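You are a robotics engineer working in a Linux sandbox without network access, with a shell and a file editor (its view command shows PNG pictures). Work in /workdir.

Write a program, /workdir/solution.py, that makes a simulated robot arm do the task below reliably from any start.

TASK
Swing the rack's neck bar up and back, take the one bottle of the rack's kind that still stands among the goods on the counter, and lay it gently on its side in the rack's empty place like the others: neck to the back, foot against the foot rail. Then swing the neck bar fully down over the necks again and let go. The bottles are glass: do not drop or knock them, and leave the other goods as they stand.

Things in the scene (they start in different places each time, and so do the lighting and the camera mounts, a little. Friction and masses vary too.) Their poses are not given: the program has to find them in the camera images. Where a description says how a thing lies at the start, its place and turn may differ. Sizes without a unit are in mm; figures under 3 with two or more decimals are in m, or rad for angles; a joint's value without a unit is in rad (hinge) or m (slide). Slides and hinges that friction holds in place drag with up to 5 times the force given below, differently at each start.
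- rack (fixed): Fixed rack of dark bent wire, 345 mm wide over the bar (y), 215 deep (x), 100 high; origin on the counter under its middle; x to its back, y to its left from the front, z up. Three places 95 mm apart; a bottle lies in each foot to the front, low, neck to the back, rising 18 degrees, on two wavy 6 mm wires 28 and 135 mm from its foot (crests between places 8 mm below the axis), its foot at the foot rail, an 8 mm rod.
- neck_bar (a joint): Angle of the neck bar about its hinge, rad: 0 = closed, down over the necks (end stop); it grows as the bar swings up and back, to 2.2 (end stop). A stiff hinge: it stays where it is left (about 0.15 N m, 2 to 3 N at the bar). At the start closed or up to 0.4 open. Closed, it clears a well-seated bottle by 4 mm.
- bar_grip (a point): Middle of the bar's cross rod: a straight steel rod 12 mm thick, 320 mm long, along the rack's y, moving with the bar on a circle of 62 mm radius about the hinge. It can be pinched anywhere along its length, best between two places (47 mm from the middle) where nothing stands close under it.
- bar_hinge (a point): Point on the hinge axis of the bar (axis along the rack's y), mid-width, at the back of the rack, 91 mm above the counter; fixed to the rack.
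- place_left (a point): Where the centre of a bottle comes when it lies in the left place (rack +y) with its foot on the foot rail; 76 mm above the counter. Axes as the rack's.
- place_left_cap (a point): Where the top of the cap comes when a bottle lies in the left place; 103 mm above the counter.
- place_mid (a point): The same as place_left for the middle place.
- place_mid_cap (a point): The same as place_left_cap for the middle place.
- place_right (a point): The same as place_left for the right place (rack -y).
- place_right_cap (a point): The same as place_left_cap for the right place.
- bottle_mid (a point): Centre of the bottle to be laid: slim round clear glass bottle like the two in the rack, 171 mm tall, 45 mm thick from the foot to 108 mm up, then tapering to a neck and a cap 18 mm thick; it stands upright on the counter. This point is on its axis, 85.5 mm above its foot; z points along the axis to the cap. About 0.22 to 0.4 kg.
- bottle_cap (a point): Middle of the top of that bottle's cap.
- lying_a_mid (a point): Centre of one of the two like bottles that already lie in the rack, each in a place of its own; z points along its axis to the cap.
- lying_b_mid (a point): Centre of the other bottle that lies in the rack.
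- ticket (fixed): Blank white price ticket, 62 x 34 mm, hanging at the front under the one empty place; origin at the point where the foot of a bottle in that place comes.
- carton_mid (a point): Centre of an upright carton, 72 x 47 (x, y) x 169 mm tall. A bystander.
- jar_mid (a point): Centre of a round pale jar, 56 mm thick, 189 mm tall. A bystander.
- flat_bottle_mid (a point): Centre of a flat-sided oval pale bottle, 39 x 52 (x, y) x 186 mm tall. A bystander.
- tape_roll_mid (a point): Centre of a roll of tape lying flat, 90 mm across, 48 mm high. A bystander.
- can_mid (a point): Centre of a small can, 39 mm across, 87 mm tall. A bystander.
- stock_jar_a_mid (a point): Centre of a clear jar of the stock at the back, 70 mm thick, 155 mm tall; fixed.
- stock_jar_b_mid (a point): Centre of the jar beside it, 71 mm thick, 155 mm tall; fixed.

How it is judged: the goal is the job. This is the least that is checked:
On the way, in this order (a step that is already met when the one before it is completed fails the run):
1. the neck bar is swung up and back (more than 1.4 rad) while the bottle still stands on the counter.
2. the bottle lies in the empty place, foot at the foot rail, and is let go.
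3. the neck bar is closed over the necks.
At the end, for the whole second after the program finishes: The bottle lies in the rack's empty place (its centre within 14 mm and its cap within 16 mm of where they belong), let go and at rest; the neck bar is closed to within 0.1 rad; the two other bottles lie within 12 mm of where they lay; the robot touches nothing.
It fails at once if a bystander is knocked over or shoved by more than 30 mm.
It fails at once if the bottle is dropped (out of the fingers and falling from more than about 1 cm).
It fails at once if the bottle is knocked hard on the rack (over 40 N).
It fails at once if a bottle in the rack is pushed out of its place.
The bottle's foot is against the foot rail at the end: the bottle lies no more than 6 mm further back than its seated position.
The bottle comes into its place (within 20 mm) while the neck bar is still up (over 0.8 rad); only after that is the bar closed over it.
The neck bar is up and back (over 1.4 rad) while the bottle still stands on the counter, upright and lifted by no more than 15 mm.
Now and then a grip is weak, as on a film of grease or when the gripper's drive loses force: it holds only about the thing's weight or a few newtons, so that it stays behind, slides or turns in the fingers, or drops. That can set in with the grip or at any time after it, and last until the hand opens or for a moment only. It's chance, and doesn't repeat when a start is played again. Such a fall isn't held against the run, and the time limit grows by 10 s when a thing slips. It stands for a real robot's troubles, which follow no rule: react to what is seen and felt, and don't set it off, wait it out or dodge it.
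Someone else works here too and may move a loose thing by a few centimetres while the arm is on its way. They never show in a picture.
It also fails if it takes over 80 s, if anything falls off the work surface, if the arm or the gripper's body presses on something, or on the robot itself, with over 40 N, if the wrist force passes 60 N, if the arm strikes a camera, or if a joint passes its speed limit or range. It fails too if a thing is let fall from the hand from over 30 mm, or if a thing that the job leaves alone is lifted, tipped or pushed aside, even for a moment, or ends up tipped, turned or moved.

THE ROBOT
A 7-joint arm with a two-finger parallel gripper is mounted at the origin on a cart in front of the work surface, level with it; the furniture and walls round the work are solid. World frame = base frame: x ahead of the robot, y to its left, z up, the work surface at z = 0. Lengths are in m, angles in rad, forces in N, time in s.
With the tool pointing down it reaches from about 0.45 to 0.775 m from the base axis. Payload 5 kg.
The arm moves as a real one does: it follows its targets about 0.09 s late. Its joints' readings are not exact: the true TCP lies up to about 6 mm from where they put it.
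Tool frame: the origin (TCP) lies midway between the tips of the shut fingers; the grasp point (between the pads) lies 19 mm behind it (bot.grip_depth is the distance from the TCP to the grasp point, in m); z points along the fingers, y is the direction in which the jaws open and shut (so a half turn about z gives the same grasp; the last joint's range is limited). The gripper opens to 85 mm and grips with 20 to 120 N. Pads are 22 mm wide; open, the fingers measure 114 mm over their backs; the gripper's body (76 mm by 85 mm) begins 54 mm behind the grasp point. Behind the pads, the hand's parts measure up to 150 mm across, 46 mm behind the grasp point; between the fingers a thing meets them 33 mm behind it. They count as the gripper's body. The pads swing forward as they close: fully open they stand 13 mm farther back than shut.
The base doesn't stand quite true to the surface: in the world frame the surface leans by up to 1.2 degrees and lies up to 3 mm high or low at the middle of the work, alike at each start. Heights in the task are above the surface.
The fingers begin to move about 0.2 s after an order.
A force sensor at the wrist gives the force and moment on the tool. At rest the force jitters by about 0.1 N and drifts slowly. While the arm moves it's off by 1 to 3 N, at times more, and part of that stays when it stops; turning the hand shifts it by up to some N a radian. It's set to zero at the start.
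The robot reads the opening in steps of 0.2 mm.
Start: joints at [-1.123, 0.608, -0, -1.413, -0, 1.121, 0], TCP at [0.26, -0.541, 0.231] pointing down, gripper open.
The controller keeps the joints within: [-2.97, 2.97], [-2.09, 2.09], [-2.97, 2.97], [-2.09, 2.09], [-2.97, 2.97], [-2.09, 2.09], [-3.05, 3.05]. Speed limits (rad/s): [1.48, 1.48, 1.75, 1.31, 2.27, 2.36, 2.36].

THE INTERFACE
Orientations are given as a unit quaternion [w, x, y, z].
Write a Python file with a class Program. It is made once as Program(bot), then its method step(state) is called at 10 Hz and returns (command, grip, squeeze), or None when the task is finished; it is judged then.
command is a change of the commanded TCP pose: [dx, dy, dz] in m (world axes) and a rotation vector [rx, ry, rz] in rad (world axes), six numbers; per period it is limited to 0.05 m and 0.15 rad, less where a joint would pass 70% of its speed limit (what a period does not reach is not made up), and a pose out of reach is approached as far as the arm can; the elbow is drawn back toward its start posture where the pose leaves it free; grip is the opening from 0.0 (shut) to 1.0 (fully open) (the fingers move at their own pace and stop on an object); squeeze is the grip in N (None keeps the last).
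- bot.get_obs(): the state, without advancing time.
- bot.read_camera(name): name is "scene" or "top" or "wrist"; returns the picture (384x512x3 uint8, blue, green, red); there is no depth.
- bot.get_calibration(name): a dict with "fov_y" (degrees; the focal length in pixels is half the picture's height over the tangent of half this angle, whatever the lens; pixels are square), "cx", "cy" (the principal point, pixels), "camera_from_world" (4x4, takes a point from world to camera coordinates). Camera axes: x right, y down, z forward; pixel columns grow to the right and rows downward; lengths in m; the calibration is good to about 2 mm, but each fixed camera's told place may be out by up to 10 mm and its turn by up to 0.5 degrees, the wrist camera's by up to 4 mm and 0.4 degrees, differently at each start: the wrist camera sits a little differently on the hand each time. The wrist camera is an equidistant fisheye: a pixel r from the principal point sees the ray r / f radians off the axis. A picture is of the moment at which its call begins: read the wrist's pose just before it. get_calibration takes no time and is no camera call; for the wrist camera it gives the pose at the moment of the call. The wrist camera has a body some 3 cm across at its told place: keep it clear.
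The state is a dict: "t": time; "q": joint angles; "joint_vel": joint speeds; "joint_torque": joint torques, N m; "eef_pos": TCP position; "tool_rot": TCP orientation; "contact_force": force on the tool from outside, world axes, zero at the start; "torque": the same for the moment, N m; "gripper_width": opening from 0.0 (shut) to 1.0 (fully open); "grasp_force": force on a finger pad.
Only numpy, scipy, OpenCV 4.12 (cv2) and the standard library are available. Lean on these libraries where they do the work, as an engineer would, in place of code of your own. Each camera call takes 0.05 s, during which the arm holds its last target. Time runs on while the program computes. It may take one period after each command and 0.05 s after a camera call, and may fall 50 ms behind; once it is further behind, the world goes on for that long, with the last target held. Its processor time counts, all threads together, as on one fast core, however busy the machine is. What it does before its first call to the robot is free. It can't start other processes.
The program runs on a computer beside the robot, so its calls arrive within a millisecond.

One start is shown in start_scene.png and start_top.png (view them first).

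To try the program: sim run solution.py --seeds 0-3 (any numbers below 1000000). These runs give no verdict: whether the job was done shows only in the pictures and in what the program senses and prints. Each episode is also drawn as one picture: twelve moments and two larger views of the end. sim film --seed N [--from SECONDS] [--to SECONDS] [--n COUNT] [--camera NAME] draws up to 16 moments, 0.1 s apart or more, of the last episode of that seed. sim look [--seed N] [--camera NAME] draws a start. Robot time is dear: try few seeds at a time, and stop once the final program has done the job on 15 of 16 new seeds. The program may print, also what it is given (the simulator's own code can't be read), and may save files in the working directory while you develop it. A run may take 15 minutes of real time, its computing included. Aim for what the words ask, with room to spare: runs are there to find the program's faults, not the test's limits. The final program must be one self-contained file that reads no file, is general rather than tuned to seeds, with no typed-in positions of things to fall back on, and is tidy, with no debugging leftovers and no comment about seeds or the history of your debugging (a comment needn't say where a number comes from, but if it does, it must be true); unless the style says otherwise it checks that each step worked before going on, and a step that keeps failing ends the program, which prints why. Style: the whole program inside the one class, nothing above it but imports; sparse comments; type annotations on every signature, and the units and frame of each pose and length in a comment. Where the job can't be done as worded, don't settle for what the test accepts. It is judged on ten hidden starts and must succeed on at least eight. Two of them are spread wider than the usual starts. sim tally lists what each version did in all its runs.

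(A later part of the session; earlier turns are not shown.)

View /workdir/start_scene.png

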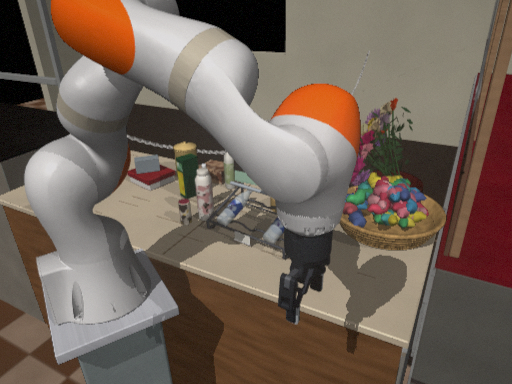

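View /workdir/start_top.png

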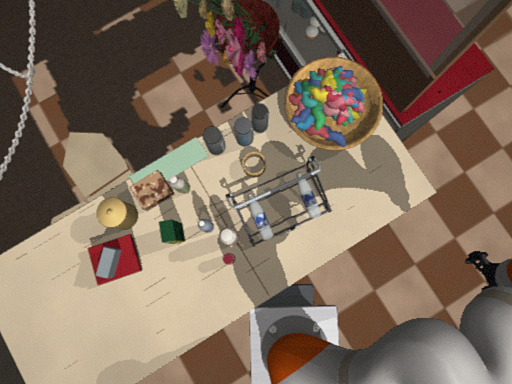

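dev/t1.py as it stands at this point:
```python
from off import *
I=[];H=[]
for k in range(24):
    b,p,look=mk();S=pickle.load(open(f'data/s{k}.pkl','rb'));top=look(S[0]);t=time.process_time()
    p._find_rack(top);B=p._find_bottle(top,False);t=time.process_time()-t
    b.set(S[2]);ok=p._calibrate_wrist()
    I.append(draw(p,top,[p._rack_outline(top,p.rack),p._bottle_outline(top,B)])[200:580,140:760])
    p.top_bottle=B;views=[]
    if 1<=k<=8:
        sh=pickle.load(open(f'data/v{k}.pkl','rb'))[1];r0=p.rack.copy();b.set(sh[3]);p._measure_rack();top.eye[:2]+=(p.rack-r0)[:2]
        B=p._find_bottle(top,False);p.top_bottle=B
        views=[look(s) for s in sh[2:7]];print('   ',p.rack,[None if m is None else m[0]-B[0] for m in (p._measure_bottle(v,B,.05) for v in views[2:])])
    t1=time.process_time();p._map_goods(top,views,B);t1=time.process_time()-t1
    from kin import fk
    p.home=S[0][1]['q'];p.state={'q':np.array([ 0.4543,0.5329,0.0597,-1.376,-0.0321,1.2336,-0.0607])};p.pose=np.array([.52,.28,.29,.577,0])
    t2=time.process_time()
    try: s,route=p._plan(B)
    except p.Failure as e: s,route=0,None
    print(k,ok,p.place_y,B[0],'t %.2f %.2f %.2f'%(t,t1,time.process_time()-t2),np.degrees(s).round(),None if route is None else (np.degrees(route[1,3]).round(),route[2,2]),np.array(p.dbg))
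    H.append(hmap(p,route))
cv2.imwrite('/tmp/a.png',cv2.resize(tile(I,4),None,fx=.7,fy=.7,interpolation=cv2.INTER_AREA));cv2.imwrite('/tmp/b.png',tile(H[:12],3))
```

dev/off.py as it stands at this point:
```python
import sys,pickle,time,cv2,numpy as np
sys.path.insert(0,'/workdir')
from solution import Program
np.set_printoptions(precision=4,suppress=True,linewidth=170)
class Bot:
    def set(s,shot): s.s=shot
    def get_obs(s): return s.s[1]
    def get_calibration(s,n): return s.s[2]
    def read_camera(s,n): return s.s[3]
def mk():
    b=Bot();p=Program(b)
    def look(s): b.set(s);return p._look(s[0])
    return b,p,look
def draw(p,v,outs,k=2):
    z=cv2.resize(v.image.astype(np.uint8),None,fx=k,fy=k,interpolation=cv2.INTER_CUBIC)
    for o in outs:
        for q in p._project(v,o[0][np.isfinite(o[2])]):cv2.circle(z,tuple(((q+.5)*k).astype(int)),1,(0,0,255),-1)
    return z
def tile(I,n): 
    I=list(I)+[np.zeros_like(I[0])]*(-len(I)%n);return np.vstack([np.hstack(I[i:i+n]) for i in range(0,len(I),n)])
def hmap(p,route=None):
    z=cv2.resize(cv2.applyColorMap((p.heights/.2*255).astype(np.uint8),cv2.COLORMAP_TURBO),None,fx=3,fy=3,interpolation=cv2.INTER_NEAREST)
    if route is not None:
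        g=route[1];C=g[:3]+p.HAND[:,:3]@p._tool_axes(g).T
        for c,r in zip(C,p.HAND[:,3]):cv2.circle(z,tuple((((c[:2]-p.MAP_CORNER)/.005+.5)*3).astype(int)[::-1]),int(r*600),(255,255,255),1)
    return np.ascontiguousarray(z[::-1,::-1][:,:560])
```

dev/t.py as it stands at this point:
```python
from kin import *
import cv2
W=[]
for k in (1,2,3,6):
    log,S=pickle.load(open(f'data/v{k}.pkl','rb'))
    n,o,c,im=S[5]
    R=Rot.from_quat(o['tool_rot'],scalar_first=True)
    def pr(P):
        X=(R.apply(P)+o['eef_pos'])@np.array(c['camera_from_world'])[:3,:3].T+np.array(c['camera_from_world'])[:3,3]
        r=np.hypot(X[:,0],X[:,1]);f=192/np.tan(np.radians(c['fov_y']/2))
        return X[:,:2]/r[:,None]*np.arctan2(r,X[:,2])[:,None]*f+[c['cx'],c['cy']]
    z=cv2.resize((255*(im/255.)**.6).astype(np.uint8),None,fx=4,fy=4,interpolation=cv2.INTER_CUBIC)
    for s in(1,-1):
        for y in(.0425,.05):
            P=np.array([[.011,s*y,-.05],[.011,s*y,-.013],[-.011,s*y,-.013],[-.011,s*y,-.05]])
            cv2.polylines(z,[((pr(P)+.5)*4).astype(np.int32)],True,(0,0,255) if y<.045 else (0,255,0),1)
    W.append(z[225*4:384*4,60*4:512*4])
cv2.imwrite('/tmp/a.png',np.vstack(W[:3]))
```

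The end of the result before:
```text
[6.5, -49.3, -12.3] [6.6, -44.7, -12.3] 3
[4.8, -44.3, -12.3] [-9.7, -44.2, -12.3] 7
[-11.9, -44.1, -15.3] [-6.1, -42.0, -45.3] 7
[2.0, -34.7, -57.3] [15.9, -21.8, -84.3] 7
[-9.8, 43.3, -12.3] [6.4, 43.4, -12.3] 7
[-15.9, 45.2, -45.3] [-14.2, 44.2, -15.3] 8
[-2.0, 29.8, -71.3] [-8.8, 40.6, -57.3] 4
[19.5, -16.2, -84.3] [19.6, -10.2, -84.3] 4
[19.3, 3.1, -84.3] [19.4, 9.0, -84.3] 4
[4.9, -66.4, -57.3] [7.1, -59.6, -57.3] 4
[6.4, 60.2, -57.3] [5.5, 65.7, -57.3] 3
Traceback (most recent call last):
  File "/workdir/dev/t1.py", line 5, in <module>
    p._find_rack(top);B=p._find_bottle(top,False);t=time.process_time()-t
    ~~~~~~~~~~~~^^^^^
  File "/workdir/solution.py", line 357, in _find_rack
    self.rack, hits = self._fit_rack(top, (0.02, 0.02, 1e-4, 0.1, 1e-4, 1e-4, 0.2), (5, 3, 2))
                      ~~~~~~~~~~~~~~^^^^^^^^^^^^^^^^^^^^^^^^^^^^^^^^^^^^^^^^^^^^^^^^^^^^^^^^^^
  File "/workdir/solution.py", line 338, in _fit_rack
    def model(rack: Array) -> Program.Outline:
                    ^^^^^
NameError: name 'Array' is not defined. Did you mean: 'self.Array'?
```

```bash
cd /workdir/dev; sed -i -E '/^        def /s/\bArray\b/np.ndarray/g' ../solution.py; OMP_NUM_THREADS=1 python3 t1.py
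```

```text
0 True 0.095 [0.5696 0.3112 0.    ] t 0.13 0.13 0.18 54.0 (np.float64(-49.0), np.float64(0.28)) [ 0.015   0.4101 19.      0.015 ]
    [ 0.5921 -0.0603  0.0036 -0.0973 -0.0102 -0.0052 -0.03  ] [None, array([-0.0009,  0.0033, -0.0008]), array([0.0006, 0.0046, 0.0032])]
1 True -0.095 [0.5011 0.2984 0.0006] t 0.12 0.21 0.17 48.0 (np.float64(73.0), np.float64(0.22)) [0.014  0.0905 5.     0.014 ]
    [ 0.5174 -0.0367  0.0019 -0.141  -0.0138 -0.0076  0.1331] [array([-0.0024, -0.0006,  0.0005]), array([-0.0049, -0.0002, -0.0005]), None]
2 True 0.0 [ 0.4326  0.3323 -0.0026] t 0.11 0.19 0.17 48.0 (np.float64(-52.0), np.float64(0.31)) [ 0.015   0.2726 16.      0.015 ]
    [ 0.5762 -0.1266  0.0028  0.0163 -0.0068 -0.0026  0.1502] [array([ 0.0012,  0.0004, -0.0031]), array([-0.0104,  0.0211, -0.0012]), array([-0.0224,  0.0183, -0.0185])]
3 True 0.0 [0.4825 0.2801 0.0012] t 0.11 0.18 0.18 48.0 (np.float64(-30.0), np.float64(0.31)) [ 0.018   0.2016 18.      0.018 ]
    [ 0.5357  0.0623  0.0015  0.3122 -0.0035 -0.0117  0.2572] [array([-0.0049,  0.0056,  0.0001]), array([-0.005 ,  0.0048, -0.0018]), array([-0.0046,  0.0052,  0.    ])]
4 True -0.095 [ 0.4769  0.3199 -0.0014] t 0.11 0.21 0.18 0.0 None [-0.0001  0.1353  0.     -0.0001]
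    [ 0.5255 -0.0802  0.0018  0.0923 -0.0108 -0.006   0.0522] [None, array([-0.0047,  0.005 ,  0.0023]), array([-0.0056,  0.0066,  0.0009])]
5 True 0.095 [ 0.4214  0.514  -0.0024] t 0.12 0.18 0.18 48.0 (np.float64(87.0), np.float64(0.31)) [ 0.0255  0.2758 30.      0.0309]
    [ 0.5177 -0.0244  0.002   0.3432 -0.0055 -0.0116 -0.0597] [array([ 0.0031, -0.0008,  0.0019]), array([ 0.0037, -0.0016, -0.004 ]), array([ 0.002 , -0.0006, -0.0012])]
6 True 0.0 [0.639  0.2563 0.0005] t 0.11 0.19 0.17 48.0 (np.float64(-14.0), np.float64(0.28)) [0.009  0.3597 4.     0.009 ]
Traceback (most recent call last):
  File "/workdir/dev/t1.py", line 10, in <module>
    sh=pickle.load(open(f'data/v{k}.pkl','rb'))[1];r0=p.rack.copy();b.set(sh[3]);p._measure_rack();top.eye[:2]+=(p.rack-r0)[:2]
                                                                                 ~~~~~~~~~~~~~~~^^
  File "/workdir/solution.py", line 381, in _measure_rack
    raise self.Failure("the wrist camera does not show the rack and its bar")
solution.Program.Failure: the wrist camera does not show the rack and its bar
```

```bash
cd /workdir/dev; sed -i 's/b.set(sh\[3\]);p._measure_rack();/b.set(sh[2]);p._measure_rack();/' t1.py; OMP_NUM_THREADS=1 python3 t1.py; cat > t.py <<'E'
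from off import *
b,p,look=mk();S=pickle.load(open(f'data/v7.pkl','rb'))[1];p._find_rack(look(S[0]));b.set(S[3]);p._calibrate_wrist();print(p.rack)
try:p._measure_rack()
except Exception as e:print(e)
print(p.rack);v=look(S[3]);cv2.imwrite('/tmp/c.png',draw(p,v,[p._rack_outline(v,p.rack)]))
E
python3 t.py
```

View /tmp/b.png

View /tmp/a.png

View /tmp/c.png

```text
0 True 0.095 [0.5696 0.3112 0.    ] t 0.14 0.12 0.17 54.0 (np.float64(-49.0), np.float64(0.28)) [ 0.015   0.4101 19.      0.015 ]
    [ 0.5918 -0.0583  0.0034 -0.098  -0.0092 -0.0043 -0.0544] [None, array([-0.0005,  0.0013, -0.0009]), array([0.0009, 0.0025, 0.003 ])]
1 True -0.095 [0.5007 0.3004 0.0007] t 0.12 0.24 0.18 48.0 (np.float64(73.0), np.float64(0.22)) [0.013  0.0919 5.     0.013 ]
    [ 0.5162 -0.0363  0.0022 -0.1415 -0.0105 -0.0077  0.1142] [array([ 0.0019, -0.0011, -0.0001]), array([-0.0005, -0.0006, -0.0008]), None]
2 True 0.0 [ 0.4283  0.3327 -0.0019] t 0.14 0.21 0.19 48.0 (np.float64(-58.0), np.float64(0.31)) [ 0.013   0.2781 13.      0.013 ]
    [ 0.5762 -0.1231  0.0029  0.0142 -0.0079 -0.0043  0.1017] [array([ 0.0011, -0.003 , -0.0026]), array([-0.0104,  0.0176, -0.0006]), array([-0.0157,  0.0166, -0.0104])]
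3 True 0.0 [0.4824 0.2837 0.0005] t 0.13 0.21 0.19 48.0 (np.float64(-30.0), np.float64(0.31)) [ 0.018   0.2054 18.      0.018 ]
    [ 0.5356  0.0641  0.0021  0.3113 -0.0073 -0.0008  0.2633] [array([-0.004 ,  0.0034, -0.0023]), array([-0.0048,  0.0031, -0.0052]), array([-0.0032,  0.0037, -0.0003])]
4 True -0.095 [0.4768 0.3216 0.002 ] t 0.15 0.22 0.21 0.0 None [0.0001 0.1332 0.     0.0001]
    [ 0.5247 -0.0786  0.0015  0.0923 -0.0076 -0.0081  0.0146] [None, array([-0.004 ,  0.0036,  0.0032]), array([-0.0048,  0.005 ,  0.0021])]
5 True 0.095 [ 0.4206  0.5157 -0.0037] t 0.14 0.20 0.21 48.0 (np.float64(111.0), np.float64(0.31)) [ 0.026  0.337 31.     0.034]
    [ 0.517  -0.0214  0.0017  0.3422 -0.0055 -0.0054 -0.0716] [array([ 0.0038, -0.0037,  0.001 ]), array([ 0.0044, -0.0047, -0.0055]), array([ 0.0025, -0.0039, -0.003 ])]
6 True 0.0 [0.6383 0.2593 0.0016] t 0.14 0.22 0.18 48.0 (np.float64(-20.0), np.float64(0.28)) [0.0058 0.3831 4.     0.0058]
    [ 0.5292 -0.0367  0.0025 -0.15   -0.005  -0.0062  0.0878] [array([ 0.0022, -0.0001, -0.0008]), array([ 0.0017, -0.0004, -0.0006]), array([0.003 , 0.0008, 0.002 ])]
7 True 0.0 [0.4478 0.2937 0.    ] t 0.13 0.20 0.19 54.0 (np.float64(153.0), np.float64(0.31)) [0.0123 0.2725 7.     0.0123]
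    [ 0.5511 -0.066   0.0027  0.1344 -0.0046 -0.0102  0.0929] [array([ 0.0015, -0.0001,  0.0019]), array([ 0.0014, -0.0006, -0.0003]), array([ 0.0002, -0.001 , -0.0001])]
8 True 0.0 [ 0.5592  0.2323 -0.    ] t 0.16 0.23 0.19 48.0 (np.float64(71.0), np.float64(0.22)) [ 0.0242  0.2044 18.      0.0272]
9 True 0.095 [ 0.4949  0.3507 -0.    ] t 0.15 0.10 0.18 48.0 (np.float64(-31.0), np.float64(0.28)) [ 0.0269  0.3123 32.      0.0284]
10 True 0.0 [ 0.5048  0.1815 -0.    ] t 0.13 0.10 0.20 48.0 (np.float64(152.0), np.float64(0.22)) [ 0.0239  0.2885 32.      0.0239]
11 True -0.095 [ 0.5435  0.2575 -0.    ] t 0.16 0.10 0.18 48.0 (np.float64(127.0), np.float64(0.31)) [ 0.0196  0.2687 16.      0.0196]
12 True -0.095 [ 0.5377  0.306  -0.    ] t 0.13 0.10 0.17 48.0 (np.float64(60.0), np.float64(0.25)) [0.014  0.1054 8.     0.014 ]
13 True 0.095 [0.4098 0.4283 0.    ] t 0.13 0.10 0.18 48.0 (np.float64(-20.0), np.float64(0.31)) [ 0.0261  0.2887 24.      0.0283]
14 True 0.0 [ 0.5447  0.3423 -0.    ] t 0.13 0.10 0.18 0.0 None [-0.02    0.3756  0.     -0.02  ]
[ 0.5359 -0.0342 -0.     -0.1414  0.      0.      0.1196]
the wrist camera does not show the rack and its bar
[ 0.5311 -0.0392  0.0015 -0.1506 -0.0142 -0.0105  0.1141]
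Traceback (most recent call last):
  File "/workdir/dev/t1.py", line 5, in <module>
    p._find_rack(top);B=p._find_bottle(top,False);t=time.process_time()-t
    ~~~~~~~~~~~~^^^^^
  File "/workdir/solution.py", line 362, in _find_rack
    raise self.Failure("the rack does not show one empty place")
solution.Program.Failure: the rack does not show one empty place
```

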